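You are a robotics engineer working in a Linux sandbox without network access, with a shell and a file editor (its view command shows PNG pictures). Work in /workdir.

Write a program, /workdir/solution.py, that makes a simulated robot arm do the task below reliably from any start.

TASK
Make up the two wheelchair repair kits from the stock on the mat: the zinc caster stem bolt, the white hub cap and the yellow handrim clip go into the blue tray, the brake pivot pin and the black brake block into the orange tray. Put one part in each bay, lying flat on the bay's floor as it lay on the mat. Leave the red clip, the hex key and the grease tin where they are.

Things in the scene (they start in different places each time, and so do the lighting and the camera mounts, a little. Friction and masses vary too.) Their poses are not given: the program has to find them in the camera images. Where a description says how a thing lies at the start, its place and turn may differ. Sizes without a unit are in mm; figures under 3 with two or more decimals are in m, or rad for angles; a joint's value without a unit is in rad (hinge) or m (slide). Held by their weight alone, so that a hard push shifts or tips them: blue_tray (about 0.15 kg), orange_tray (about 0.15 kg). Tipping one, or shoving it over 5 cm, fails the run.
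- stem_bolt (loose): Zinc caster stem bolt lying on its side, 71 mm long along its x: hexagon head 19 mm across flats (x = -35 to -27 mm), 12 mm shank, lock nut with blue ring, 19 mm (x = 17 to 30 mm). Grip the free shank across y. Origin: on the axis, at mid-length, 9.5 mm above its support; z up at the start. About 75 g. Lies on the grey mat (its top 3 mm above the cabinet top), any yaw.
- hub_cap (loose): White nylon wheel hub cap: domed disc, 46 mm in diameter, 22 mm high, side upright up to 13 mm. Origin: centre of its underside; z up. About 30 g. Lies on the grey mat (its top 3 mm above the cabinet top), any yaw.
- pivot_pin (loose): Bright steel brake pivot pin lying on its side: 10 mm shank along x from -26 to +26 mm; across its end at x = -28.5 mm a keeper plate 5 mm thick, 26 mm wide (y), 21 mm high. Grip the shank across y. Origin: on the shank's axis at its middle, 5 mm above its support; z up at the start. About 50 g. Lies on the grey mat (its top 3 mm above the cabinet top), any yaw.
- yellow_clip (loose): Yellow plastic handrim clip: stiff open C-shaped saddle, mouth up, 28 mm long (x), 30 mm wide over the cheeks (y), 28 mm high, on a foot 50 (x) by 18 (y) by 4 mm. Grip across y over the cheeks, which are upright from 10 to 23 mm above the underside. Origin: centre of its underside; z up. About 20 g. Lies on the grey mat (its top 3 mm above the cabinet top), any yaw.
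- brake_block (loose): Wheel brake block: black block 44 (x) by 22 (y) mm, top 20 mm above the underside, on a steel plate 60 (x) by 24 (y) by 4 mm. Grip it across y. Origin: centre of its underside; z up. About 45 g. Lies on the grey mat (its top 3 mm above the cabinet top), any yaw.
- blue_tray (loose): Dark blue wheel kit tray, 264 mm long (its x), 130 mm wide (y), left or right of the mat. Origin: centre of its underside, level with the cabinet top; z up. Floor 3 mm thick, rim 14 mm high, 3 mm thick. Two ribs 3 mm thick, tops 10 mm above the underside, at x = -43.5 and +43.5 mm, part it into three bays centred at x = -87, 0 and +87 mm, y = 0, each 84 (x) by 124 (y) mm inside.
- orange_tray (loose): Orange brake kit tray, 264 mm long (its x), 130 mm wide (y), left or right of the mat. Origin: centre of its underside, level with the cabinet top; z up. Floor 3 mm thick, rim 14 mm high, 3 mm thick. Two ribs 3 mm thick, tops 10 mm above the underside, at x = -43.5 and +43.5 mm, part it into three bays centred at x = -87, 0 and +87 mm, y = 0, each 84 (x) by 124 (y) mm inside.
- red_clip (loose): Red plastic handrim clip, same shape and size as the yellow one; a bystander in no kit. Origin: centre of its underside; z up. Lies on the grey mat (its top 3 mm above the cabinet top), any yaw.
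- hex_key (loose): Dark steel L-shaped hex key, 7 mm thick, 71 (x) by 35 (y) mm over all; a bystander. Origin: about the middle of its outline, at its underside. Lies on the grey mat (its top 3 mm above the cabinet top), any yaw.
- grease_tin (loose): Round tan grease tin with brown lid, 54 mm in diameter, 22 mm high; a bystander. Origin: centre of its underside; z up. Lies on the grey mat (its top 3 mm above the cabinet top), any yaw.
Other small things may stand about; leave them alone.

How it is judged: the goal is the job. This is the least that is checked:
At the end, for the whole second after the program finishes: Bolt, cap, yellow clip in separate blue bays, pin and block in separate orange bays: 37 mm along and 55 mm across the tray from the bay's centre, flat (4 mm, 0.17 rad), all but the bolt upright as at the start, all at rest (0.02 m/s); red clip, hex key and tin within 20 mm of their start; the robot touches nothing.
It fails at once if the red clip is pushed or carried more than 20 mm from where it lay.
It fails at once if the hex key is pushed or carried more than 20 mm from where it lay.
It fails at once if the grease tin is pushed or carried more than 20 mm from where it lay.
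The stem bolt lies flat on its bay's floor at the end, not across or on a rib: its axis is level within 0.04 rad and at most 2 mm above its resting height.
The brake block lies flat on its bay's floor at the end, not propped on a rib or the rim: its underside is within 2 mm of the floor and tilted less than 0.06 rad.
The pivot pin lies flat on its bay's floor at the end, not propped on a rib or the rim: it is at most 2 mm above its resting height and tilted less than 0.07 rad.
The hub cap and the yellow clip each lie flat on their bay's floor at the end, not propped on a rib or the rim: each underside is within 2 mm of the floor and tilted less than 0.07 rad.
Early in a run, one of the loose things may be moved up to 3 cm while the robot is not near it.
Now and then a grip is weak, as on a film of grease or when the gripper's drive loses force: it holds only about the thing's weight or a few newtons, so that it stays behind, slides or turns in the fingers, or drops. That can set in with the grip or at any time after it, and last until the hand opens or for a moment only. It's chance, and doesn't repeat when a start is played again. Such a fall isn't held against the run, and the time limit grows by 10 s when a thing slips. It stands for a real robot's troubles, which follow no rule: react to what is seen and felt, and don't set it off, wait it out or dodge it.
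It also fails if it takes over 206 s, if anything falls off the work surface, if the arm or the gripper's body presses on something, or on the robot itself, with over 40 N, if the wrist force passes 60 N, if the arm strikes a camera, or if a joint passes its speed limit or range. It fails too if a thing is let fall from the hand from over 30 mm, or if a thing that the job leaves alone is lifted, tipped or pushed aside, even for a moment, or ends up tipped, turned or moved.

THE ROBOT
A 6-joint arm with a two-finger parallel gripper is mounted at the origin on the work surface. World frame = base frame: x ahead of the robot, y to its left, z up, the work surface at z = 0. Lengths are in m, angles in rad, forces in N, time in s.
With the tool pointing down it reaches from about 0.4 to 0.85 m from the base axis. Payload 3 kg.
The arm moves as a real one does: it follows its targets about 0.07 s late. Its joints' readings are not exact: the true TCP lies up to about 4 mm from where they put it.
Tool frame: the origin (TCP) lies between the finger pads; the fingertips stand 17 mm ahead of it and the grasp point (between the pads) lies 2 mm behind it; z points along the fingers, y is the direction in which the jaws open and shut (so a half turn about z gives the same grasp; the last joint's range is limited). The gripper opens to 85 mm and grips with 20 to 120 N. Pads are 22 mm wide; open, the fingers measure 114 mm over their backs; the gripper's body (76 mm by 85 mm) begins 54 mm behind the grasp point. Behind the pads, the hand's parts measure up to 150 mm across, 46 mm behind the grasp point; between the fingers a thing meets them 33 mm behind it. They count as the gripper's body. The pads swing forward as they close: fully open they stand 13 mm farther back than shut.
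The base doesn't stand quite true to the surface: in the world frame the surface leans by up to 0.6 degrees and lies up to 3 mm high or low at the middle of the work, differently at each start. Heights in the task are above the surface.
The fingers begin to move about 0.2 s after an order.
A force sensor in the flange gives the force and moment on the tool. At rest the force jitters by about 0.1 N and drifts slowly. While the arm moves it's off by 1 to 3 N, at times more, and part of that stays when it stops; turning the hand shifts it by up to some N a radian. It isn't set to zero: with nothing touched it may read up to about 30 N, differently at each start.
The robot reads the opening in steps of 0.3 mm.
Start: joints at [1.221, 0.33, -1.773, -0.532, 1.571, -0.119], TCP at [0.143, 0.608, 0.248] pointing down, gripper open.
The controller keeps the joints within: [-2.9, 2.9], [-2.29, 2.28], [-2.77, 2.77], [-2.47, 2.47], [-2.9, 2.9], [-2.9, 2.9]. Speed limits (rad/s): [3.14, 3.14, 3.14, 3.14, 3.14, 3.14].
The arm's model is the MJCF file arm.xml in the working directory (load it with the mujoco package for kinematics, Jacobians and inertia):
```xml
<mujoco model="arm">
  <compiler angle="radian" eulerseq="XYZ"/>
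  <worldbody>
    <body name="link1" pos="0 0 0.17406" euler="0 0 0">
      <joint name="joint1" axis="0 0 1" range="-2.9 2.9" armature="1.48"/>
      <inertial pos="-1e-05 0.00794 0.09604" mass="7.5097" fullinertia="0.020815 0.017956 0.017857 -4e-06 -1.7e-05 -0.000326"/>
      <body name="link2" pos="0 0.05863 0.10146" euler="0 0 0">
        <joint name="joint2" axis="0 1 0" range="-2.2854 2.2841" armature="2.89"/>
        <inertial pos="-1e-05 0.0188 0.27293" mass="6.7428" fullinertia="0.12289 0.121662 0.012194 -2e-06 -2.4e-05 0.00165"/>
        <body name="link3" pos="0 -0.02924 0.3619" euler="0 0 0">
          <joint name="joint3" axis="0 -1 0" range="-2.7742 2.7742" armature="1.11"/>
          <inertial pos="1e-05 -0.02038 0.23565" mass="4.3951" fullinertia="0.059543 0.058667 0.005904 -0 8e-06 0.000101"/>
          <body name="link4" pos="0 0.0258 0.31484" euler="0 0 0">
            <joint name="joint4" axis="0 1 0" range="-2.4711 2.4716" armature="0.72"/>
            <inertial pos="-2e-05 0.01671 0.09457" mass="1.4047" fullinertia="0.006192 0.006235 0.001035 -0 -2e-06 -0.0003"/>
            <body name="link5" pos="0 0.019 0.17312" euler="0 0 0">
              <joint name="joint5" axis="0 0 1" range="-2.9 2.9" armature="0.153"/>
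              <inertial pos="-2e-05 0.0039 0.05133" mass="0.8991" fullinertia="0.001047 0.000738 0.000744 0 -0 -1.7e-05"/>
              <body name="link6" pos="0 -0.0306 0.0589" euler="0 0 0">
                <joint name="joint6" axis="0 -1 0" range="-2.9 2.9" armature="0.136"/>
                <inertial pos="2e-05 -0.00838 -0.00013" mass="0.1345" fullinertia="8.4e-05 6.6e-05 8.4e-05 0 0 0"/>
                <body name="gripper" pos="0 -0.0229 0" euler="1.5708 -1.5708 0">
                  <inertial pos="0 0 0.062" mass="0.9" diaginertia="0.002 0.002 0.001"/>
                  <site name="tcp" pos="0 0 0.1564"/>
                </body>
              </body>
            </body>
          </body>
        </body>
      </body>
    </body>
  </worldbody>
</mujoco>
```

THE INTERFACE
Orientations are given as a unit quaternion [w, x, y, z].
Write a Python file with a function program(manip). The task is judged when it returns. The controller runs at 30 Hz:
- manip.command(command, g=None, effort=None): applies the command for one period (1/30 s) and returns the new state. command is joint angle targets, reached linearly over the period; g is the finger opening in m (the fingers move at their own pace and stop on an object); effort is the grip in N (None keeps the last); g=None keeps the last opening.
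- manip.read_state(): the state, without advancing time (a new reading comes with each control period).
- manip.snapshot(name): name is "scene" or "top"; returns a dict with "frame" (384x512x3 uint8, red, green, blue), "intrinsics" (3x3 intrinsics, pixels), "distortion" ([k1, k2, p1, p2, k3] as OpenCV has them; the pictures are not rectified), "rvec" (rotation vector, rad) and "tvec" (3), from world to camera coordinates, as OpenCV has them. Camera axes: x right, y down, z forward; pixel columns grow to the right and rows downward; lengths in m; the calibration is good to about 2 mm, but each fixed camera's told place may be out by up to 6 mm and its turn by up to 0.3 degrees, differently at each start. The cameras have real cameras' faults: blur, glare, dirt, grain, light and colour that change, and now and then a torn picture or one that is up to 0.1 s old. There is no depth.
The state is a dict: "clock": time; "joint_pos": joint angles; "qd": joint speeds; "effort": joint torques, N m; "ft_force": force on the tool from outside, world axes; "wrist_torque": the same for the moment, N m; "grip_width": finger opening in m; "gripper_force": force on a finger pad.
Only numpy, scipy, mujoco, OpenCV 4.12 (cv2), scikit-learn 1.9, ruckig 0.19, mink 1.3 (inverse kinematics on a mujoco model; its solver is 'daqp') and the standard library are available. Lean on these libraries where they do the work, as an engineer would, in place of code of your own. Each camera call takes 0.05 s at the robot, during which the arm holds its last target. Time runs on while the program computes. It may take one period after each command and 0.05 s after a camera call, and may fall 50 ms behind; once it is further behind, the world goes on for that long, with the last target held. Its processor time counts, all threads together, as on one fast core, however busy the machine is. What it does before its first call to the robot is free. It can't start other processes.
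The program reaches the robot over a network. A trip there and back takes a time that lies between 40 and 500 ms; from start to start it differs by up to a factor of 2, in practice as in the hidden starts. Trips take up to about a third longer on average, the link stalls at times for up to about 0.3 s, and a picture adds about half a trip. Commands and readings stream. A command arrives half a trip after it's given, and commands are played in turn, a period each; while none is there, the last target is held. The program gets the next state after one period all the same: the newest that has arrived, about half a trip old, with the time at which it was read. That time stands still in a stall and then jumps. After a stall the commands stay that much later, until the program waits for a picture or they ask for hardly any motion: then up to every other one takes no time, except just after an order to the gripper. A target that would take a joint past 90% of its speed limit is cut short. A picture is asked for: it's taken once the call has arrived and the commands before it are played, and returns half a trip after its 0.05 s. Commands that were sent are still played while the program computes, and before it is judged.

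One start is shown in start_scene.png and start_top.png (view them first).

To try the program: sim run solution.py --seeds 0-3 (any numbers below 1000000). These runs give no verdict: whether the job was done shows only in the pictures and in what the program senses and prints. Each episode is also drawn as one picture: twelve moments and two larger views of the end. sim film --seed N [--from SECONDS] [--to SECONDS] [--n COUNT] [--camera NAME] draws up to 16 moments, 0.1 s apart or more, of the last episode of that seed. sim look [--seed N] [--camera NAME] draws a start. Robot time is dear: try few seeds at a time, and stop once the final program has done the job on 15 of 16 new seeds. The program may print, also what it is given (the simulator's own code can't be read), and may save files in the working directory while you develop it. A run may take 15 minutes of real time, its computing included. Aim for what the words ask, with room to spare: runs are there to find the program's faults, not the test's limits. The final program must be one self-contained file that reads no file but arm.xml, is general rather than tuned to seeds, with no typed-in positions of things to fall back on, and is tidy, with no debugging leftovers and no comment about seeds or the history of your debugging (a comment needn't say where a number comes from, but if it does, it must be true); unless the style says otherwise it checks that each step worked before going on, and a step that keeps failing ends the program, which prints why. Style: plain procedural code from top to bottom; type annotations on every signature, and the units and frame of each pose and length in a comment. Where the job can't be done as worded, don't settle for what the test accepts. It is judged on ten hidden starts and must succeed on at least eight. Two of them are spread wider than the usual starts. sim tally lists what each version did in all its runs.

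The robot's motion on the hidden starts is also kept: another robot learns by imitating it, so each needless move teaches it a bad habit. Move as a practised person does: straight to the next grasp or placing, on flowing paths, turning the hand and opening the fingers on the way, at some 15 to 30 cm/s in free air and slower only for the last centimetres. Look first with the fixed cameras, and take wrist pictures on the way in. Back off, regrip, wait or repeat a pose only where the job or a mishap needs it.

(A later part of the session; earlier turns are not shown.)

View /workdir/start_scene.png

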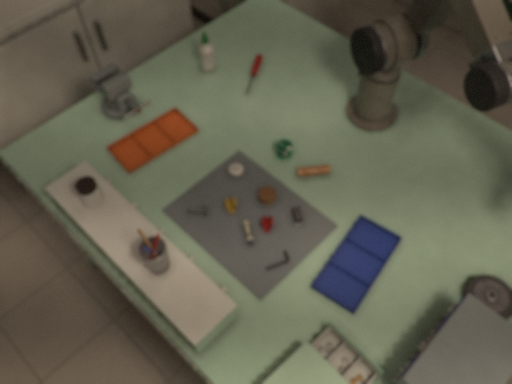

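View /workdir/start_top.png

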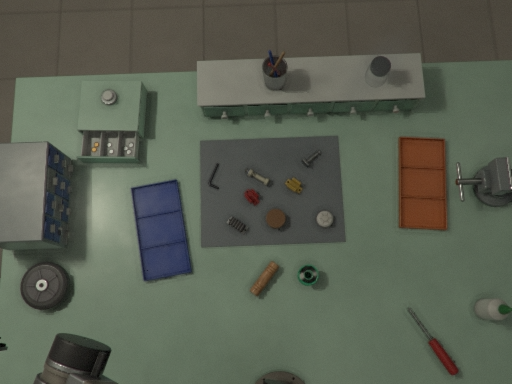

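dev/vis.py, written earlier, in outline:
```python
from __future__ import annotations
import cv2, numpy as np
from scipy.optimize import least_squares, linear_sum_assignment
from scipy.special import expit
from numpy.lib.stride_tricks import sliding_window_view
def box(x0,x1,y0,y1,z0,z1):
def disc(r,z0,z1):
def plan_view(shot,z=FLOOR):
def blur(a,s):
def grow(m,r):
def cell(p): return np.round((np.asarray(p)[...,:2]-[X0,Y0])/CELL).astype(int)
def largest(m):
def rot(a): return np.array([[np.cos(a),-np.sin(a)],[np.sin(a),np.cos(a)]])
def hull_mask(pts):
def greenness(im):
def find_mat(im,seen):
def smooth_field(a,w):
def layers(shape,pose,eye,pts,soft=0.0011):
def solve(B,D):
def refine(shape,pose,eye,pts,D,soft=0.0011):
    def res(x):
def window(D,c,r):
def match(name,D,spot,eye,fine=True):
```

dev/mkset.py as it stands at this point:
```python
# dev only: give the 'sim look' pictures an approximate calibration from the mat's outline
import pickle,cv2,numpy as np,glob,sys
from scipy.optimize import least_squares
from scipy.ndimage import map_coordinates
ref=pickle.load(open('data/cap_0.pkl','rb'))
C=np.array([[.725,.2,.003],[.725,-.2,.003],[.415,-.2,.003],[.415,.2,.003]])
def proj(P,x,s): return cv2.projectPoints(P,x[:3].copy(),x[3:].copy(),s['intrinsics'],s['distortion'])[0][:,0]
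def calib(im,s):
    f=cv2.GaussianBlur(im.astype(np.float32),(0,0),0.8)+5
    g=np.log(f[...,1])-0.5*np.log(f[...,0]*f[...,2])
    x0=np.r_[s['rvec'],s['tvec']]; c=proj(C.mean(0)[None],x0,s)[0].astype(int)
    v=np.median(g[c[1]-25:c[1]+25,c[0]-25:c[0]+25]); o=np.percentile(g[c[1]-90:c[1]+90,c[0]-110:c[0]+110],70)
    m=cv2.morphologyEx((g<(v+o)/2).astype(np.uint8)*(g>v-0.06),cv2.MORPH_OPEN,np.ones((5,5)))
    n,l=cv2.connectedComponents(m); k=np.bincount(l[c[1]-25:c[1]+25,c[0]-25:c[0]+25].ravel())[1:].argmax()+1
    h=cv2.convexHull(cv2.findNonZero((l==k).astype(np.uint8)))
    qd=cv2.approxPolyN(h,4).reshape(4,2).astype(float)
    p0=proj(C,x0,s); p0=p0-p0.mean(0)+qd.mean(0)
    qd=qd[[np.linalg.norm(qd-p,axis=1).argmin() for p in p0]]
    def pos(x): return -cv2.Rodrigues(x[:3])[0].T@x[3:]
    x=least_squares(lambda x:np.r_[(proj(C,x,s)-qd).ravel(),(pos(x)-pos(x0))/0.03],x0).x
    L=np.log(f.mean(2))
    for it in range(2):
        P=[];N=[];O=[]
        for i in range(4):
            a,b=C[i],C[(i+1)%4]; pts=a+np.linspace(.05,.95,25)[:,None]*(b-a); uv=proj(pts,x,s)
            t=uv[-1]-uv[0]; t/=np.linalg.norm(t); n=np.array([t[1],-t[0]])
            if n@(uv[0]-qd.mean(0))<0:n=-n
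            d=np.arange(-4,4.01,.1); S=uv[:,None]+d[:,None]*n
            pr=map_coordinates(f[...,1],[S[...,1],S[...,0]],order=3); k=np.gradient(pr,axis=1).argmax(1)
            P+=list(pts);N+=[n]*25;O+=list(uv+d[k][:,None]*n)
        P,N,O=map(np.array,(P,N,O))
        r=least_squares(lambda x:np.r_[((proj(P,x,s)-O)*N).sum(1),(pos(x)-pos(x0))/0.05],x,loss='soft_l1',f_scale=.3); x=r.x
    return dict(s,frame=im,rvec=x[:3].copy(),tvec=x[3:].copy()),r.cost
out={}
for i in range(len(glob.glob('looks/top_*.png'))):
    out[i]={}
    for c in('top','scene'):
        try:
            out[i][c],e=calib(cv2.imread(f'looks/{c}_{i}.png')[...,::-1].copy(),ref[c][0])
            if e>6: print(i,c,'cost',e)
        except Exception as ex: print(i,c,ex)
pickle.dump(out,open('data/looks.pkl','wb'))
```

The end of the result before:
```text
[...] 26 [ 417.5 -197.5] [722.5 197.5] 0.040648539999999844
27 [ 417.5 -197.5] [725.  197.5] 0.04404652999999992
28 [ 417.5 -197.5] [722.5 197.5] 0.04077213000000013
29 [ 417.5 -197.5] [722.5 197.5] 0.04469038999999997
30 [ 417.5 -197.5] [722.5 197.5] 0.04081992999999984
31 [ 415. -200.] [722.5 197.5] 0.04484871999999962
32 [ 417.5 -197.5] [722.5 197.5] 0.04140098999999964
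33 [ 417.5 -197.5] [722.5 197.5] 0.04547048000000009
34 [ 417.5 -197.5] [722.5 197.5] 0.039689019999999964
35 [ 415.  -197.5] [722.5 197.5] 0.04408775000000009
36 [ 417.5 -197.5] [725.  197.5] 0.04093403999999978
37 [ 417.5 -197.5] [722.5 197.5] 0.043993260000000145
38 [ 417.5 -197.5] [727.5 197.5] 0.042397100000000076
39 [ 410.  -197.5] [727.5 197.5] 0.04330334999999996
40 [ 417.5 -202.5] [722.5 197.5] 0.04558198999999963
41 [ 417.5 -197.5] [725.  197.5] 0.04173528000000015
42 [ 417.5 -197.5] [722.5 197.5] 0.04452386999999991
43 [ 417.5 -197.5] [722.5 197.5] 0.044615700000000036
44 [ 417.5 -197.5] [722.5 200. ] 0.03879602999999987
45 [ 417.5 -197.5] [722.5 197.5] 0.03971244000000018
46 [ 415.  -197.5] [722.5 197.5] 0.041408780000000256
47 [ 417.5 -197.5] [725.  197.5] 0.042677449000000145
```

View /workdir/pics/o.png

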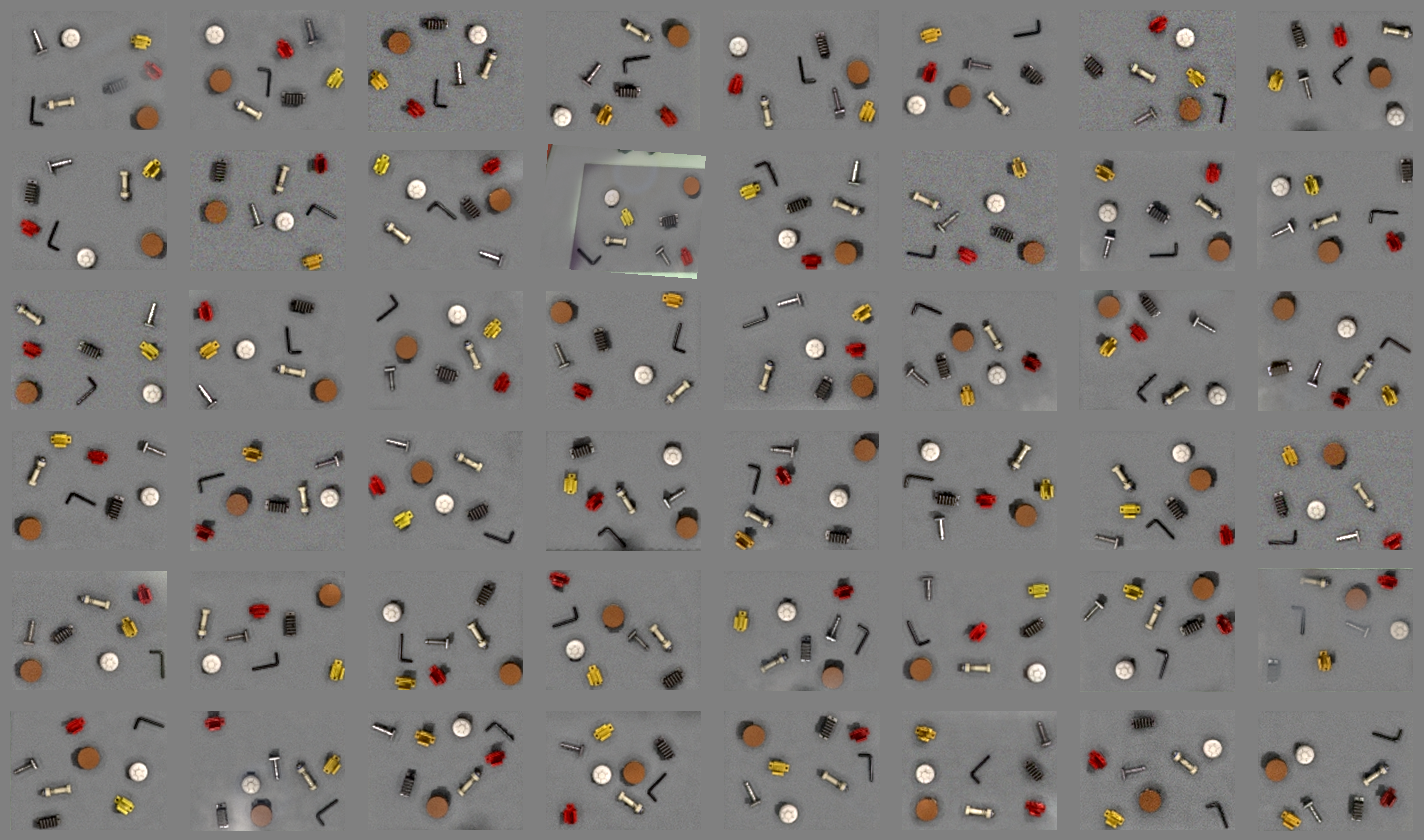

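```bash
cd /workdir; cat >> dev/vis.py <<'E'
def spots(D,count):
    e=blur(np.sqrt((blur(D,0.0015)**2).sum(2)).clip(0,0.35),0.009); out=[]
    noise=np.median(e[e>0])
    for _ in range(count):
        c=np.unravel_index(e.argmax(),SHAPE); p=GRID[c].astype(float); v=e[c]
        for it in range(3):
            w=window(e,cell(p),RAD)[ROUND]; w=np.maximum(w-noise-0.3*(v-noise),0)*(np.linalg.norm(LOCAL,axis=1)<0.032)
            p=GRID[tuple(cell(p))]+w@LOCAL/max(w.sum(),1e-9)
        out.append((p,v/noise))
        e=e*((np.linalg.norm(GRID-p,axis=2)>0.045))
    return out
E
cat > dev/t2.py <<'E'
import sys,pickle,time; sys.path.insert(0,'dev')
from vis import *
np.set_printoptions(precision=2,suppress=True,linewidth=200)
L=pickle.load(open('data/looks.pkl','rb'))
SHAPES['key2']=[[box(-35.5,35.5,10.5,17.5,2,5),box(28.5,35.5,-17.5,17.5,2,5)]];TURNS['key2']=36
print(list(SHAPES))
for s in [0,6,27,39,41]:
    t=time.process_time()
    im,seen,eye=plan_view(L[s]['top']); mat=find_mat(im,seen); inner=grow(mat,-0.005)
    bg=np.exp(smooth_field(np.log(im),inner)); D=(im/bg-1)*inner[...,None]
    print(s)
    for p,v in spots(D,10):
        r={n:match(n,D,p,eye) for n in SHAPES}; b=max(r,key=lambda n:r[n]['energy'])
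        print(p,'%5.1f'%v,np.array([r[n]['energy']/r[b]['total'] for n in r]),b,'%.1f'%r[b]['energy'],r[b]['colour'],(r[b]['pose'][:2]-p)*1000)
    print(time.process_time()-t)
E
OMP_NUM_THREADS=1 python dev/t2.py
```

```text
['hub_cap', 'grease_tin', 'yellow_clip', 'red_clip', 'stem_bolt', 'pivot_pin', 'brake_block', 'hex_key', 'key2']
0
[0.69 0.14]  27.1 [0.74 0.79 0.69 0.69 0.56 0.57 0.73 0.43 0.47] grease_tin 109.5 [-0.02 -0.23 -0.37] [-4.49 -0.33]
[ 0.49 -0.05]  26.5 [0.87 0.55 0.67 0.67 0.46 0.44 0.56 0.27 0.27] hub_cap 165.7 [0.41 0.35 0.28] [-0.7   3.05]
[0.5  0.13]  26.4 [0.58 0.49 0.76 0.76 0.47 0.47 0.61 0.3  0.28] yellow_clip 60.2 [ 0.22  0.1  -0.33] [-2.27  2.57]
[0.57 0.16]  22.5 [0.75 0.72 0.83 0.83 0.59 0.61 0.73 0.42 0.45] yellow_clip 20.7 [ 0.04 -0.18 -0.19] [-2.19 -1.07]
[0.61 0.06]  22.4 [0.73 0.73 0.81 0.81 0.69 0.7  0.85 0.53 0.51] brake_block 23.8 [-0.16 -0.16 -0.15] [-3.57  3.44]
[ 0.65 -0.07]  20.9 [0.09 0.1  0.26 0.26 0.77 0.48 0.35 0.32 0.32] stem_bolt 47.2 [0.17 0.11 0.  ] [ 0.05 -3.9 ]
[ 0.5  -0.13]  20.7 [0.14 0.13 0.33 0.33 0.47 0.78 0.49 0.39 0.37] pivot_pin 66.3 [0.06 0.03 0.01] [-11.77   0.72]
[ 0.69 -0.14]  20.0 [0.39 0.41 0.49 0.49 0.58 0.61 0.53 0.76 0.47] hex_key 103.4 [-0.43 -0.44 -0.45] [-15.57   8.11]
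[ 0.64 -0.14]  13.5 [0.37 0.38 0.43 0.43 0.64 0.67 0.41 0.7  0.46] hex_key 73.3 [-0.45 -0.46 -0.46] [31.95  6.59]
[0.7 0.1]   8.2 [0.81 0.82 0.72 0.72 0.43 0.46 0.56 0.39 0.34] grease_tin 91.5 [-0.08 -0.24 -0.35] [-20.74  32.58]
1.0755678
6
[0.67 0.08]  12.3 [0.78 0.89 0.69 0.69 0.53 0.51 0.68 0.45 0.43] grease_tin 127.6 [ 0.01 -0.23 -0.4 ] [-5.19 -0.17]
[0.46 0.  ]  12.1 [0.82 0.76 0.89 0.89 0.65 0.66 0.82 0.48 0.47] yellow_clip 176.1 [ 0.02 -0.56 -0.58] [-3.28  0.14]
[ 0.56 -0.16]  12.1 [0.85 0.84 0.88 0.88 0.59 0.61 0.85 0.48 0.48] yellow_clip 136.3 [-0.37 -0.4  -0.41] [-1.35  2.11]
[0.59 0.1 ]  12.1 [0.6  0.56 0.78 0.78 0.57 0.46 0.62 0.46 0.37] yellow_clip 80.1 [ 0.2   0.04 -0.43] [-2.36  0.73]
[0.49 0.07]  12.1 [0.91 0.61 0.72 0.72 0.44 0.47 0.63 0.32 0.31] hub_cap 219.7 [0.49 0.43 0.36] [-3.68  1.26]
[ 0.58 -0.04]  10.5 [0.11 0.13 0.39 0.39 0.7  0.46 0.39 0.26 0.26] stem_bolt 70.9 [0.18 0.13 0.01] [-4.74 -0.73]
[0.65 0.16]   9.1 [0.32 0.32 0.52 0.52 0.64 0.66 0.51 0.87 0.5 ] hex_key 103.4 [-0.43 -0.45 -0.45] [ 15.55 -11.58]
[ 0.68 -0.02]   8.6 [0.41 0.41 0.45 0.45 0.54 0.76 0.49 0.47 0.45] pivot_pin 28.6 [-0.08 -0.12 -0.13] [  5.6  -12.01]
[0.7  0.16]   6.2 [0.3  0.29 0.52 0.52 0.78 0.71 0.44 0.58 0.63] stem_bolt 66.8 [-0.27 -0.29 -0.29] [-28.16   2.33]
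[0.63 0.05]   5.7 [0.81 0.88 0.73 0.73 0.47 0.49 0.68 0.4  0.46] grease_tin 107.1 [-0.   -0.23 -0.39] [27.03 26.98]
1.0995526099999997
27
[0.65 0.16]  25.5 [0.68 0.78 0.66 0.66 0.52 0.58 0.67 0.46 0.53] grease_tin 161.4 [-0.09 -0.27 -0.41] [-4.51  1.58]
[ 0.46 -0.1 ]  25.3 [0.87 0.85 0.87 0.87 0.6  0.59 0.78 0.49 0.51] hub_cap 163.1 [-0.38 -0.4  -0.42] [-2.58  0.51]
[ 0.59 -0.07]  25.2 [0.85 0.8  0.88 0.88 0.59 0.63 0.81 0.49 0.5 ] yellow_clip 202.6 [-0.14 -0.57 -0.59] [-2.16  1.37]
[ 0.55 -0.13]  24.8 [0.61 0.56 0.79 0.79 0.51 0.54 0.69 0.39 0.44] yellow_clip 72.8 [ 0.24  0.11 -0.38] [3.77 1.03]
[0.48 0.12]  24.7 [0.73 0.61 0.57 0.57 0.4  0.42 0.5  0.22 0.23] hub_cap 136.7 [0.35 0.3  0.24] [ 5.58 -0.39]
[ 0.7 -0. ]  24.6 [0.56 0.59 0.63 0.63 0.75 0.68 0.69 0.68 0.63] stem_bolt 121.1 [-0.35 -0.36 -0.36] [-13.78 -17.34]
[0.58 0.  ]  21.2 [0.2  0.21 0.42 0.42 0.62 0.56 0.49 0.6  0.5 ] stem_bolt 72.2 [-0.3  -0.31 -0.34] [-0.94  7.36]
[0.58 0.12]  20.7 [0.21 0.32 0.24 0.24 0.55 0.51 0.46 0.53 0.36] stem_bolt 89.3 [-0.24 -0.24 -0.26] [15.03  9.17]
[ 0.67 -0.05]  19.9 [0.42 0.53 0.51 0.51 0.64 0.69 0.72 0.74 0.65] hex_key 112.7 [-0.41 -0.43 -0.43] [22.71 19.83]
[0.62 0.03]  16.9 [0.18 0.15 0.49 0.49 0.54 0.51 0.45 0.34 0.4 ] stem_bolt 47.7 [-0.19 -0.21 -0.24] [-22.96  -3.81]
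1.069327719
39
[0.44 0.13]  24.9 [0.86 0.82 0.87 0.87 0.59 0.6  0.78 0.53 0.54] yellow_clip 176.9 [-0.12 -0.54 -0.55] [-2.08 -1.33]
[ 0.64 -0.02]  24.7 [0.66 0.63 0.69 0.69 0.47 0.53 0.61 0.35 0.38] yellow_clip 71.4 [-0.05 -0.18 -0.43] [-6.03  3.73]
[0.57 0.16]  23.9 [0.83 0.61 0.72 0.72 0.45 0.46 0.61 0.32 0.28] hub_cap 46.4 [0.23 0.19 0.14] [ 1.62 -3.48]
[0.48 0.06]  23.0 [0.68 0.75 0.68 0.68 0.72 0.57 0.69 0.6  0.56] grease_tin 54.0 [-0.04 -0.17 -0.23] [ 7.1  -3.48]
[ 0.44 -0.04]  19.9 [0.35 0.36 0.58 0.58 0.65 0.64 0.57 0.49 0.61] stem_bolt 31.2 [-0.2  -0.2  -0.22] [-6.54 -4.83]
[ 0.56 -0.08]  13.8 [0.34 0.31 0.64 0.64 0.8  0.8  0.56 0.79 0.6 ] pivot_pin 14.6 [-0.16 -0.15 -0.14] [-4.77  0.88]
[ 0.66 -0.16]  13.0 [0.51 0.43 0.56 0.56 0.41 0.53 0.6  0.3  0.32] brake_block 6.6 [-0.07 -0.07 -0.06] [ 9.14 -0.1 ]
[ 0.43 -0.08]   9.1 [0.33 0.3  0.62 0.62 0.57 0.46 0.63 0.43 0.59] brake_block 20.7 [-0.13 -0.14 -0.17] [-0.94 31.98]
[0.5  0.02]   8.5 [0.69 0.77 0.65 0.65 0.5  0.58 0.66 0.39 0.55] grease_tin 51.4 [-0.04 -0.17 -0.23] [-20.42  30.83]
[ 0.51 -0.1 ]   7.6 [0.32 0.34 0.42 0.42 0.75 0.69 0.58 0.77 0.68] hex_key 10.6 [-0.16 -0.15 -0.13] [34.84  2.77]
1.08140058
41
[ 0.45 -0.13]  27.7 [0.83 0.79 0.82 0.82 0.55 0.55 0.73 0.47 0.43] hub_cap 125.3 [-0.11 -0.43 -0.43] [-2.48  1.02]
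[0.55 0.16]  27.6 [0.61 0.58 0.72 0.72 0.52 0.49 0.68 0.38 0.38] yellow_clip 62.9 [ 0.11 -0.02 -0.39] [ 2.16 -0.82]
[ 0.69 -0.07]  27.3 [0.56 0.58 0.59 0.59 0.57 0.55 0.61 0.51 0.5 ] brake_block 54.5 [0.23 0.21 0.2 ] [-7.07  0.2 ]
[ 0.6  -0.04]  26.0 [0.61 0.59 0.58 0.58 0.54 0.48 0.57 0.43 0.42] hub_cap 55.0 [0.24 0.2  0.16] [ 2.86 -0.05]
[ 0.67 -0.12]  23.5 [0.33 0.33 0.44 0.44 0.4  0.43 0.48 0.41 0.47] brake_block 33.9 [-0.17 -0.18 -0.18] [1.94 4.2 ]
[ 0.66 -0.01]  23.3 [0.39 0.48 0.44 0.44 0.43 0.48 0.48 0.37 0.25] brake_block 48.6 [-0.16 -0.18 -0.18] [-15.    -2.69]
[0.54 0.02]  22.1 [0.18 0.19 0.4  0.4  0.5  0.58 0.48 0.25 0.23] pivot_pin 41.9 [-0.11 -0.13 -0.13] [13.52  1.59]
[0.57 0.09]  21.9 [0.26 0.29 0.38 0.38 0.65 0.57 0.47 0.51 0.36] stem_bolt 47.4 [ 0.03 -0.01 -0.08] [11.58  6.95]
[ 0.64 -0.08]  19.5 [0.38 0.31 0.39 0.39 0.48 0.48 0.45 0.41 0.36] stem_bolt 50.0 [0.23 0.2  0.19] [-3.3  18.58]
[0.67 0.14]  18.4 [0.31 0.42 0.46 0.46 0.73 0.8  0.72 0.94 0.6 ] hex_key 71.1 [-0.36 -0.36 -0.36] [-1.55 17.28]
1.0741700000000005
```

```bash
cd /workdir; ls looks | wc -l; cat >> dev/vis.py <<'E'
import os,pickle
COL={'hub_cap':[[.5,.45,.4],[-.2]*3],'grease_tin':[[.05,-.22,-.4],[-.2,-.3,-.4],[-.2]*3],
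 'yellow_clip':[[.3,.15,-.45],[.1,0,-.5],[.3,.15,-.45],[-.2]*3],'red_clip':[[.1,-.55,-.55],[-.1,-.6,-.6],[.1,-.55,-.55],[-.2]*3],
 'stem_bolt':[[.35,.3,.1],[-.3,-.3,-.15],[.45,.4,.2],[0,0,-.1],[-.25]*3],'pivot_pin':[[.1]*3,[-.2]*3,[.25]*3,[-.25]*3,[-.2]*3],
 'brake_block':[[-.45]*3,[-.55]*3,[-.2]*3,[-.15]*3],'hex_key':[[-.55]*3,[-.08]*3]}
MIX=np.array([[1/3,1/3,1/3],[1,-1,0],[.5,.5,-1]],np.float32)
def feat(D): return D@MIX.T
SQ=np.stack(np.meshgrid(*[np.arange(-RAD,RAD+1)]*2,indexing='ij'),-1).reshape(-1,2)*CELL
def score_map(name,F,lo,hi,eye):
    n=2*RAD+1; W=cv2.copyMakeBorder(F,RAD,RAD,RAD,RAD,cv2.BORDER_CONSTANT)[lo[0]:hi[0]+2*RAD,lo[1]:hi[1]+2*RAD]
    E=(W**2).sum(2); centre=GRID[(lo[0]+hi[0])//2,(lo[1]+hi[1])//2].astype(float); maps=[]
    for a in np.radians(10)*np.arange(max(TURNS[name],1)):
        B=layers(SHAPES[name],np.r_[centre,a],eye,centre+SQ,0.0014)
        w=blur(B.sum(0).reshape(n,n),0.003); w=np.minimum(2*w,1)
        T=(B.T@feat(np.array(COL[name],np.float32))).reshape(n,n,3)
        c=cv2.matchTemplate(W,T*w[...,None],cv2.TM_CCORR); e=cv2.matchTemplate(E,w,cv2.TM_CCORR)
        tt=(T**2*w[...,None]).sum()
        maps.append(c/np.sqrt(tt*(e+0.01*tt)))
    maps=np.array(maps); return maps.max(0),np.radians(10)*maps.argmax(0)
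def find_all(F,inner,eye):
    idx=np.argwhere(inner); lo,hi=idx.min(0),idx.max(0)+1; G=GRID[lo[0]:hi[0],lo[1]:hi[1]]
    M={n:score_map(n,F,lo,hi,eye) for n in SHAPES}; free=np.ones(G.shape[:2]); out={}
    while M:
        n=max(M,key=lambda n:(M[n][0]*free).max()); s,a=M.pop(n); k=np.unravel_index((s*free).argmax(),s.shape)
        pose=np.r_[G[k],a[k]]; free*=np.linalg.norm(G-G[k],axis=2)>0.045
        out[n]=dict(pose=pose,score=s[k],second=0,s=s)
    for n in out: out[n]['second']=(out[n].pop('s')*free).max()
    return out
def draw(im,found,eye,z=3):
    o=cv2.resize(im,None,fx=z,fy=z,interpolation=cv2.INTER_CUBIC)
    cs=dict(zip(SHAPES,[(255,0,0),(0,255,255),(0,255,0),(255,255,255),(255,0,255),(0,0,255),(255,255,0),(0,160,255)]))
    for n,f in found.items():
        pose=f['pose']
        for solids in SHAPES[n]:
            for v in solids:
                p=v[:,:2]@rot(pose[2]).T+pose[:2]; p=p+(p-eye[:2])*(v[:,2:]/(eye[2]-v[:,2:]))
                q=((p-[X0,Y0])/CELL+0.5)*z-0.5
                cv2.polylines(o,[cv2.convexHull((q[:,::-1]*16).astype(np.int32).copy())],True,cs[n],1,cv2.LINE_AA,4)
    return o
E
sed -i 's/g=np.log(f\[...,1\])-0.5\*np.log(f\[...,0\]\*f\[...,2\])/&; g[f[...,1]>235]=0.3/' dev/mkset.py; python dev/mkset.py
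cat > dev/t3.py <<'E'
import sys,pickle,time; sys.path.insert(0,'dev')
from vis import *
np.set_printoptions(precision=2,suppress=True,linewidth=200)
L=pickle.load(open('data/looks.pkl','rb'))
print(list(SHAPES)); R={}
for s in L:
    if 'top' not in L[s]: continue
    t=time.process_time()
    im,seen,eye=plan_view(L[s]['top']); mat=find_mat(im,seen); inner=grow(mat,-0.005)
    bg=np.exp(smooth_field(np.log(im),inner)); D=((im/bg-1)*inner[...,None]).astype(np.float32)
    f=find_all(feat(D),inner,eye); R[s]=(D,eye,f,inner)
    print(s,np.array([f[n]['score'] for n in SHAPES]),np.array([f[n]['second'] for n in SHAPES]),'%.2f'%(time.process_time()-t))
pickle.dump(R,open('data/R.pkl','wb'))
E
OMP_NUM_THREADS=1 python dev/t3.py
```

```text
129
0 scene cost 6.544803351876925
5 scene cost 6.493700711117915
6 scene cost 6.0504757274931675
16 scene cost 6.267044099967451
27 scene cost 8.610434362333566
45 scene cost 11.781201202584537
48 scene cost 8.492109241765196
52 scene cost 6.889072631695247
53 scene cost 7.145149353634393
['hub_cap', 'grease_tin', 'yellow_clip', 'red_clip', 'stem_bolt', 'pivot_pin', 'brake_block', 'hex_key']
0 [0.86 0.95 0.9  0.91 0.8  0.79 0.9  0.93] [0.41 0.37 0.25 0.4  0.37 0.47 0.55 0.61] 0.82
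1 [0.88 0.97 0.93 0.96 0.83 0.78 0.94 0.92] [0.22 0.38 0.29 0.42 0.39 0.6  0.62 0.68] 0.83
2 [0.85 0.95 0.92 0.96 0.64 0.65 0.92 0.93] [0.14 0.38 0.29 0.38 0.32 0.51 0.58 0.6 ] 0.85
3 [0.86 0.94 0.9  0.95 0.64 0.84 0.91 0.95] [0.23 0.38 0.3  0.38 0.44 0.49 0.6  0.62] 0.81
4 [0.86 0.96 0.94 0.96 0.73 0.66 0.91 0.94] [0.18 0.37 0.28 0.42 0.36 0.52 0.56 0.58] 0.81
5 [0.9  0.96 0.94 0.97 0.76 0.63 0.94 0.95] [0.12 0.38 0.27 0.38 0.33 0.53 0.64 0.61] 0.81
6 [0.91 0.97 0.94 0.95 0.75 0.81 0.9  0.95] [0.17 0.39 0.3  0.39 0.33 0.48 0.51 0.57] 0.82
7 [0.74 0.92 0.9  0.96 0.58 0.7  0.93 0.93] [0.44 0.4  0.26 0.41 0.36 0.55 0.87 0.8 ] 0.82
8 [0.87 0.96 0.9  0.96 0.69 0.7  0.92 0.95] [0.23 0.37 0.3  0.41 0.33 0.49 0.5  0.57] 0.82
9 [0.89 0.96 0.92 0.92 0.61 0.84 0.91 0.91] [0.13 0.37 0.28 0.33 0.33 0.51 0.53 0.6 ] 0.80
10 [0.92 0.95 0.93 0.96 0.8  0.67 0.93 0.94] [0.74 0.38 0.26 0.4  0.36 0.52 0.6  0.7 ] 0.79
11 [0.87 0.95 0.93 0.96 0.67 0.78 0.92 0.94] [0.8  0.34 0.24 0.47 0.57 0.57 0.8  0.8 ] 0.95
12 [0.86 0.95 0.93 0.96 0.63 0.69 0.95 0.93] [0.09 0.38 0.28 0.39 0.31 0.5  0.57 0.62] 0.76
13 [0.88 0.94 0.87 0.95 0.74 0.8  0.94 0.96] [0.23 0.4  0.29 0.37 0.36 0.5  0.58 0.69] 0.77
14 [0.75 0.95 0.87 0.96 0.58 0.72 0.9  0.96] [0.64 0.35 0.29 0.33 0.49 0.5  0.58 0.61] 0.76
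15 [0.81 0.93 0.89 0.95 0.64 0.69 0.93 0.91] [0.47 0.36 0.29 0.34 0.46 0.5  0.5  0.6 ] 0.75
16 [0.87 0.94 0.92 0.96 0.66 0.67 0.91 0.9 ] [0.24 0.36 0.28 0.36 0.3  0.47 0.53 0.59] 0.78
17 [0.89 0.95 0.94 0.96 0.79 0.57 0.95 0.94] [0.25 0.37 0.29 0.39 0.38 0.52 0.5  0.64] 0.78
18 [0.91 0.96 0.93 0.97 0.74 0.69 0.91 0.96] [0.48 0.4  0.29 0.44 0.32 0.52 0.58 0.64] 0.77
19 [0.86 0.94 0.93 0.96 0.75 0.76 0.93 0.93] [0.22 0.35 0.27 0.36 0.39 0.48 0.5  0.59] 0.76
20 [0.88 0.96 0.91 0.96 0.61 0.64 0.91 0.88] [0.51 0.38 0.28 0.41 0.42 0.49 0.63 0.6 ] 0.78
21 [0.78 0.93 0.92 0.9  0.61 0.75 0.93 0.94] [0.74 0.36 0.27 0.37 0.5  0.49 0.63 0.63] 0.79
22 [0.72 0.97 0.89 0.96 0.46 0.82 0.94 0.92] [0.22 0.33 0.29 0.36 0.39 0.47 0.66 0.65] 0.77
23 [0.8  0.93 0.9  0.91 0.61 0.75 0.79 0.95] [0.61 0.37 0.3  0.36 0.59 0.49 0.59 0.67] 0.77
24 [0.85 0.95 0.93 0.96 0.65 0.73 0.9  0.95] [0.18 0.39 0.27 0.37 0.35 0.49 0.58 0.65] 0.73
25 [0.85 0.92 0.85 0.92 0.71 0.68 0.92 0.93] [0.17 0.35 0.26 0.35 0.31 0.5  0.57 0.6 ] 0.75
26 [0.92 0.97 0.93 0.96 0.78 0.69 0.94 0.96] [0.17 0.36 0.27 0.38 0.4  0.55 0.6  0.64] 0.75
27 [0.81 0.92 0.93 0.94 0.56 0.75 0.91 0.88] [0.23 0.4  0.29 0.43 0.3  0.56 0.84 0.75] 0.74
28 [0.82 0.93 0.83 0.94 0.54 0.8  0.92 0.95] [0.34 0.38 0.27 0.4  0.34 0.48 0.59 0.75] 0.76
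29 [0.86 0.93 0.87 0.96 0.62 0.69 0.91 0.95] [0.16 0.37 0.28 0.38 0.27 0.49 0.61 0.68] 0.75
30 [0.83 0.94 0.93 0.97 0.61 0.67 0.92 0.94] [0.21 0.36 0.28 0.34 0.3  0.51 0.54 0.74] 0.77
31 [0.87 0.95 0.94 0.95 0.74 0.51 0.91 0.94] [0.14 0.36 0.27 0.38 0.31 0.47 0.49 0.58] 0.76
32 [0.9  0.96 0.92 0.94 0.72 0.84 0.92 0.95] [0.81 0.38 0.3  0.35 0.55 0.5  0.62 0.58] 0.81
33 [0.91 0.95 0.94 0.96 0.74 0.69 0.94 0.96] [0.27 0.35 0.26 0.35 0.35 0.51 0.52 0.6 ] 0.73
34 [0.79 0.95 0.85 0.96 0.64 0.7  0.95 0.92] [0.2  0.37 0.3  0.37 0.29 0.5  0.57 0.63] 0.75
35 [0.85 0.96 0.95 0.94 0.77 0.64 0.94 0.95] [0.19 0.41 0.27 0.42 0.32 0.51 0.58 0.65] 0.76
36 [0.8  0.81 0.93 0.93 0.46 0.71 0.93 0.95] [0.45 0.35 0.28 0.4  0.42 0.66 0.67 0.77] 0.75
37 [0.9  0.96 0.94 0.95 0.78 0.76 0.94 0.91] [0.15 0.42 0.3  0.4  0.36 0.54 0.57 0.66] 0.75
38 [0.81 0.94 0.89 0.93 0.67 0.71 0.93 0.93] [0.29 0.38 0.29 0.38 0.34 0.51 0.64 0.61] 0.72
39 [0.87 0.88 0.88 0.95 0.44 0.75 0.71 0.84] [0.25 0.35 0.28 0.32 0.38 0.52 0.7  0.58] 0.76
40 [0.88 0.96 0.91 0.96 0.76 0.64 0.95 0.94] [0.13 0.35 0.27 0.36 0.38 0.47 0.51 0.6 ] 0.74
41 [0.85 0.77 0.9  0.94 0.54 0.7  0.77 0.94] [0.81 0.28 0.23 0.33 0.49 0.46 0.58 0.61] 0.74
42 [0.81 0.91 0.86 0.95 0.65 0.81 0.92 0.94] [0.27 0.37 0.28 0.39 0.32 0.56 0.82 0.82] 0.78
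43 [0.92 0.96 0.94 0.97 0.76 0.67 0.92 0.94] [0.31 0.33 0.26 0.34 0.31 0.55 0.76 0.74] 0.73
44 [0.87 0.95 0.93 0.94 0.64 0.78 0.9  0.93] [0.3  0.36 0.3  0.35 0.35 0.49 0.54 0.6 ] 0.79
45 [0.92 0.97 0.9  0.96 0.84 0.75 0.94 0.94] [0.56 0.37 0.29 0.35 0.46 0.53 0.55 0.65] 0.74
46 [0.9  0.96 0.94 0.97 0.73 0.82 0.94 0.94] [0.33 0.38 0.3  0.4  0.39 0.53 0.58 0.61] 0.76
47 [0.83 0.95 0.92 0.9  0.57 0.81 0.89 0.94] [0.28 0.39 0.27 0.39 0.38 0.52 0.63 0.68] 0.76
48 [0.85 0.96 0.91 0.94 0.66 0.78 0.91 0.93] [0.16 0.39 0.3  0.4  0.35 0.49 0.58 0.6 ] 0.73
49 [0.81 0.94 0.9  0.95 0.6  0.62 0.92 0.94] [0.15 0.41 0.27 0.42 0.31 0.49 0.65 0.62] 0.77
50 [0.86 0.95 0.91 0.95 0.68 0.79 0.91 0.96] [0.16 0.39 0.27 0.41 0.32 0.53 0.6  0.72] 0.74
51 [0.89 0.96 0.93 0.97 0.64 0.68 0.92 0.93] [0.27 0.4  0.29 0.43 0.31 0.53 0.65 0.65] 0.77
52 [0.84 0.96 0.92 0.96 0.62 0.75 0.94 0.95] [0.15 0.39 0.27 0.4  0.34 0.49 0.53 0.61] 0.76
53 [0.86 0.93 0.91 0.96 0.73 0.72 0.9  0.95] [0.16 0.38 0.25 0.37 0.35 0.47 0.59 0.61] 0.74
54 [0.91 0.97 0.94 0.96 0.75 0.69 0.94 0.95] [0.48 0.44 0.26 0.41 0.44 0.5  0.6  0.63] 0.79
55 [0.9  0.95 0.93 0.95 0.77 0.76 0.92 0.94] [0.68 0.38 0.27 0.4  0.42 0.54 0.54 0.66] 0.75
56 [0.91 0.97 0.92 0.97 0.77 0.81 0.94 0.94] [0.2  0.36 0.27 0.39 0.34 0.49 0.57 0.6 ] 0.73
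57 [0.89 0.97 0.92 0.97 0.75 0.87 0.92 0.96] [0.27 0.36 0.29 0.4  0.35 0.49 0.55 0.61] 0.75
58 [0.9  0.98 0.95 0.96 0.77 0.81 0.93 0.91] [0.15 0.38 0.29 0.41 0.39 0.53 0.53 0.59] 0.73
59 [0.84 0.94 0.91 0.91 0.55 0.73 0.93 0.96] [0.14 0.41 0.26 0.42 0.29 0.55 0.79 0.79] 0.74
60 [0.88 0.94 0.91 0.96 0.62 0.7  0.91 0.93] [0.1  0.33 0.27 0.33 0.33 0.48 0.52 0.64] 0.72
61 [0.81 0.93 0.9  0.94 0.49 0.75 0.87 0.95] [0.63 0.4  0.33 0.41 0.47 0.62 0.59 0.73] 0.73
62 [0.9  0.97 0.94 0.96 0.74 0.73 0.92 0.95] [0.6  0.4  0.3  0.38 0.39 0.51 0.56 0.66] 0.72
63 [0.86 0.91 0.92 0.95 0.62 0.67 0.92 0.94] [0.22 0.37 0.28 0.39 0.29 0.51 0.67 0.66] 0.71
64 [0.91 0.97 0.92 0.96 0.75 0.68 0.89 0.93] [0.27 0.38 0.29 0.41 0.34 0.52 0.64 0.64] 0.74
```

```bash
cd /workdir; cat > dev/t4.py <<'E'
import sys,pickle,time; sys.path.insert(0,'dev')
from vis import *
np.set_printoptions(precision=2,suppress=True,linewidth=200)
R=pickle.load(open('data/R.pkl','rb'))
tiles=[];acc={n:[] for n in SHAPES};cols={n:[] for n in SHAPES}
u=np.stack(np.meshgrid(np.arange(-.05,.05,.0005),np.arange(-.05,.05,.0005)),-1)
for s,(D,eye,f,inner) in R.items():
    for n in f:
        p=f[n]['pose']; m=inner&(np.linalg.norm(GRID-p[:2],axis=2)<0.045)
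        p=refine(SHAPES[n],p,eye,GRID[m],D[m]); f[n]['pose']=p
        cols[n].append(solve(layers(SHAPES[n],p,eye,GRID[m]),D[m]))
        h={'stem_bolt':.012,'pivot_pin':.008,'hex_key':.004}.get(n,.018)
        w=u@rot(p[2]).T+p[:2]; w=w+(w-eye[:2])*h/eye[2]; c=((w-[X0,Y0])/CELL).astype(np.float32)
        acc[n].append(cv2.remap(D,c[...,1],c[...,0],cv2.INTER_CUBIC))
    tiles.append(draw(np.clip(128+200*D[...,::-1],0,255).astype(np.uint8),f,eye)[115*3:245*3,180*3:348*3])
for n in cols: print(n,np.median(cols[n],0).round(2).tolist(),np.std(cols[n],0).mean(1))
a=np.hstack([np.vstack([128+200*np.mean(acc[n],0),600*np.std(acc[n],0)]) for n in acc])
cv2.imwrite('pics/mean.png',np.clip(a[...,::-1],0,255).astype(np.uint8))
ids=[7,22,23,27,31,36,39,41,17,61,59,11]
cv2.imwrite('pics/o.png',np.vstack([np.hstack([tiles[k] for k in ids[i*3:i*3+3]]) for i in range(4)]))
E
OMP_NUM_THREADS=1 python dev/t4.py
```

View /workdir/pics/mean.png

View /workdir/pics/o.png

```text
hub_cap [[0.47999998927116394, 0.41999998688697815, 0.3400000035762787], [-0.6200000047683716, -0.6200000047683716, -0.6299999952316284]] [0.07 0.12]
grease_tin [[0.029999999329447746, -0.23000000417232513, -0.4099999964237213], [-0.25999999046325684, -0.2800000011920929, -0.3100000023841858], [-0.36000001430511475, -0.4399999976158142, -0.4699999988079071]] [0.04 0.14 0.08]
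yellow_clip [[0.4099999964237213, 0.23999999463558197, -0.25], [0.17000000178813934, -0.029999999329447746, -0.5699999928474426], [0.25999999046325684, 0.10000000149011612, -0.3400000035762787], [-0.36000001430511475, -0.3799999952316284, -0.4000000059604645]] [0.08 0.14 0.07 0.04]
red_clip [[0.10000000149011612, -0.49000000953674316, -0.5099999904632568], [-0.09000000357627869, -0.6600000262260437, -0.6800000071525574], [0.009999999776482582, -0.49000000953674316, -0.5099999904632568], [-0.23000000417232513, -0.27000001072883606, -0.27000001072883606]] [0.1  0.1  0.07 0.05]
stem_bolt [[0.33000001311302185, 0.27000001072883606, 0.15000000596046448], [-0.23000000417232513, -0.23000000417232513, -0.15000000596046448], [0.3400000035762787, 0.27000001072883606, 0.10999999940395355], [-0.1599999964237213, -0.1899999976158142, -0.25999999046325684], [-0.5600000023841858, -0.5699999928474426, -0.5899999737739563]] [0.08 0.13 0.08 0.11 0.16]
pivot_pin [[0.20000000298023224, 0.18000000715255737, 0.17000000178813934], [-0.4000000059604645, -0.4099999964237213, -0.4300000071525574], [0.25, 0.23999999463558197, 0.23000000417232513], [-0.38999998569488525, -0.4399999976158142, -0.44999998807907104], [-0.36000001430511475, -0.3700000047683716, -0.3700000047683716]] [0.25 0.18 0.39 0.1  0.07]
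brake_block [[-0.3799999952316284, -0.4000000059604645, -0.41999998688697815], [-0.5, -0.5099999904632568, -0.5299999713897705], [-0.14000000059604645, -0.17000000178813934, -0.18000000715255737], [-0.30000001192092896, -0.30000001192092896, -0.3100000023841858]] [0.06 0.15 0.13 0.13]
hex_key [[-0.5099999904632568, -0.5199999809265137, -0.5299999713897705], [-0.15000000596046448, -0.15000000596046448, -0.14000000059604645]] [0.07 0.06]
```

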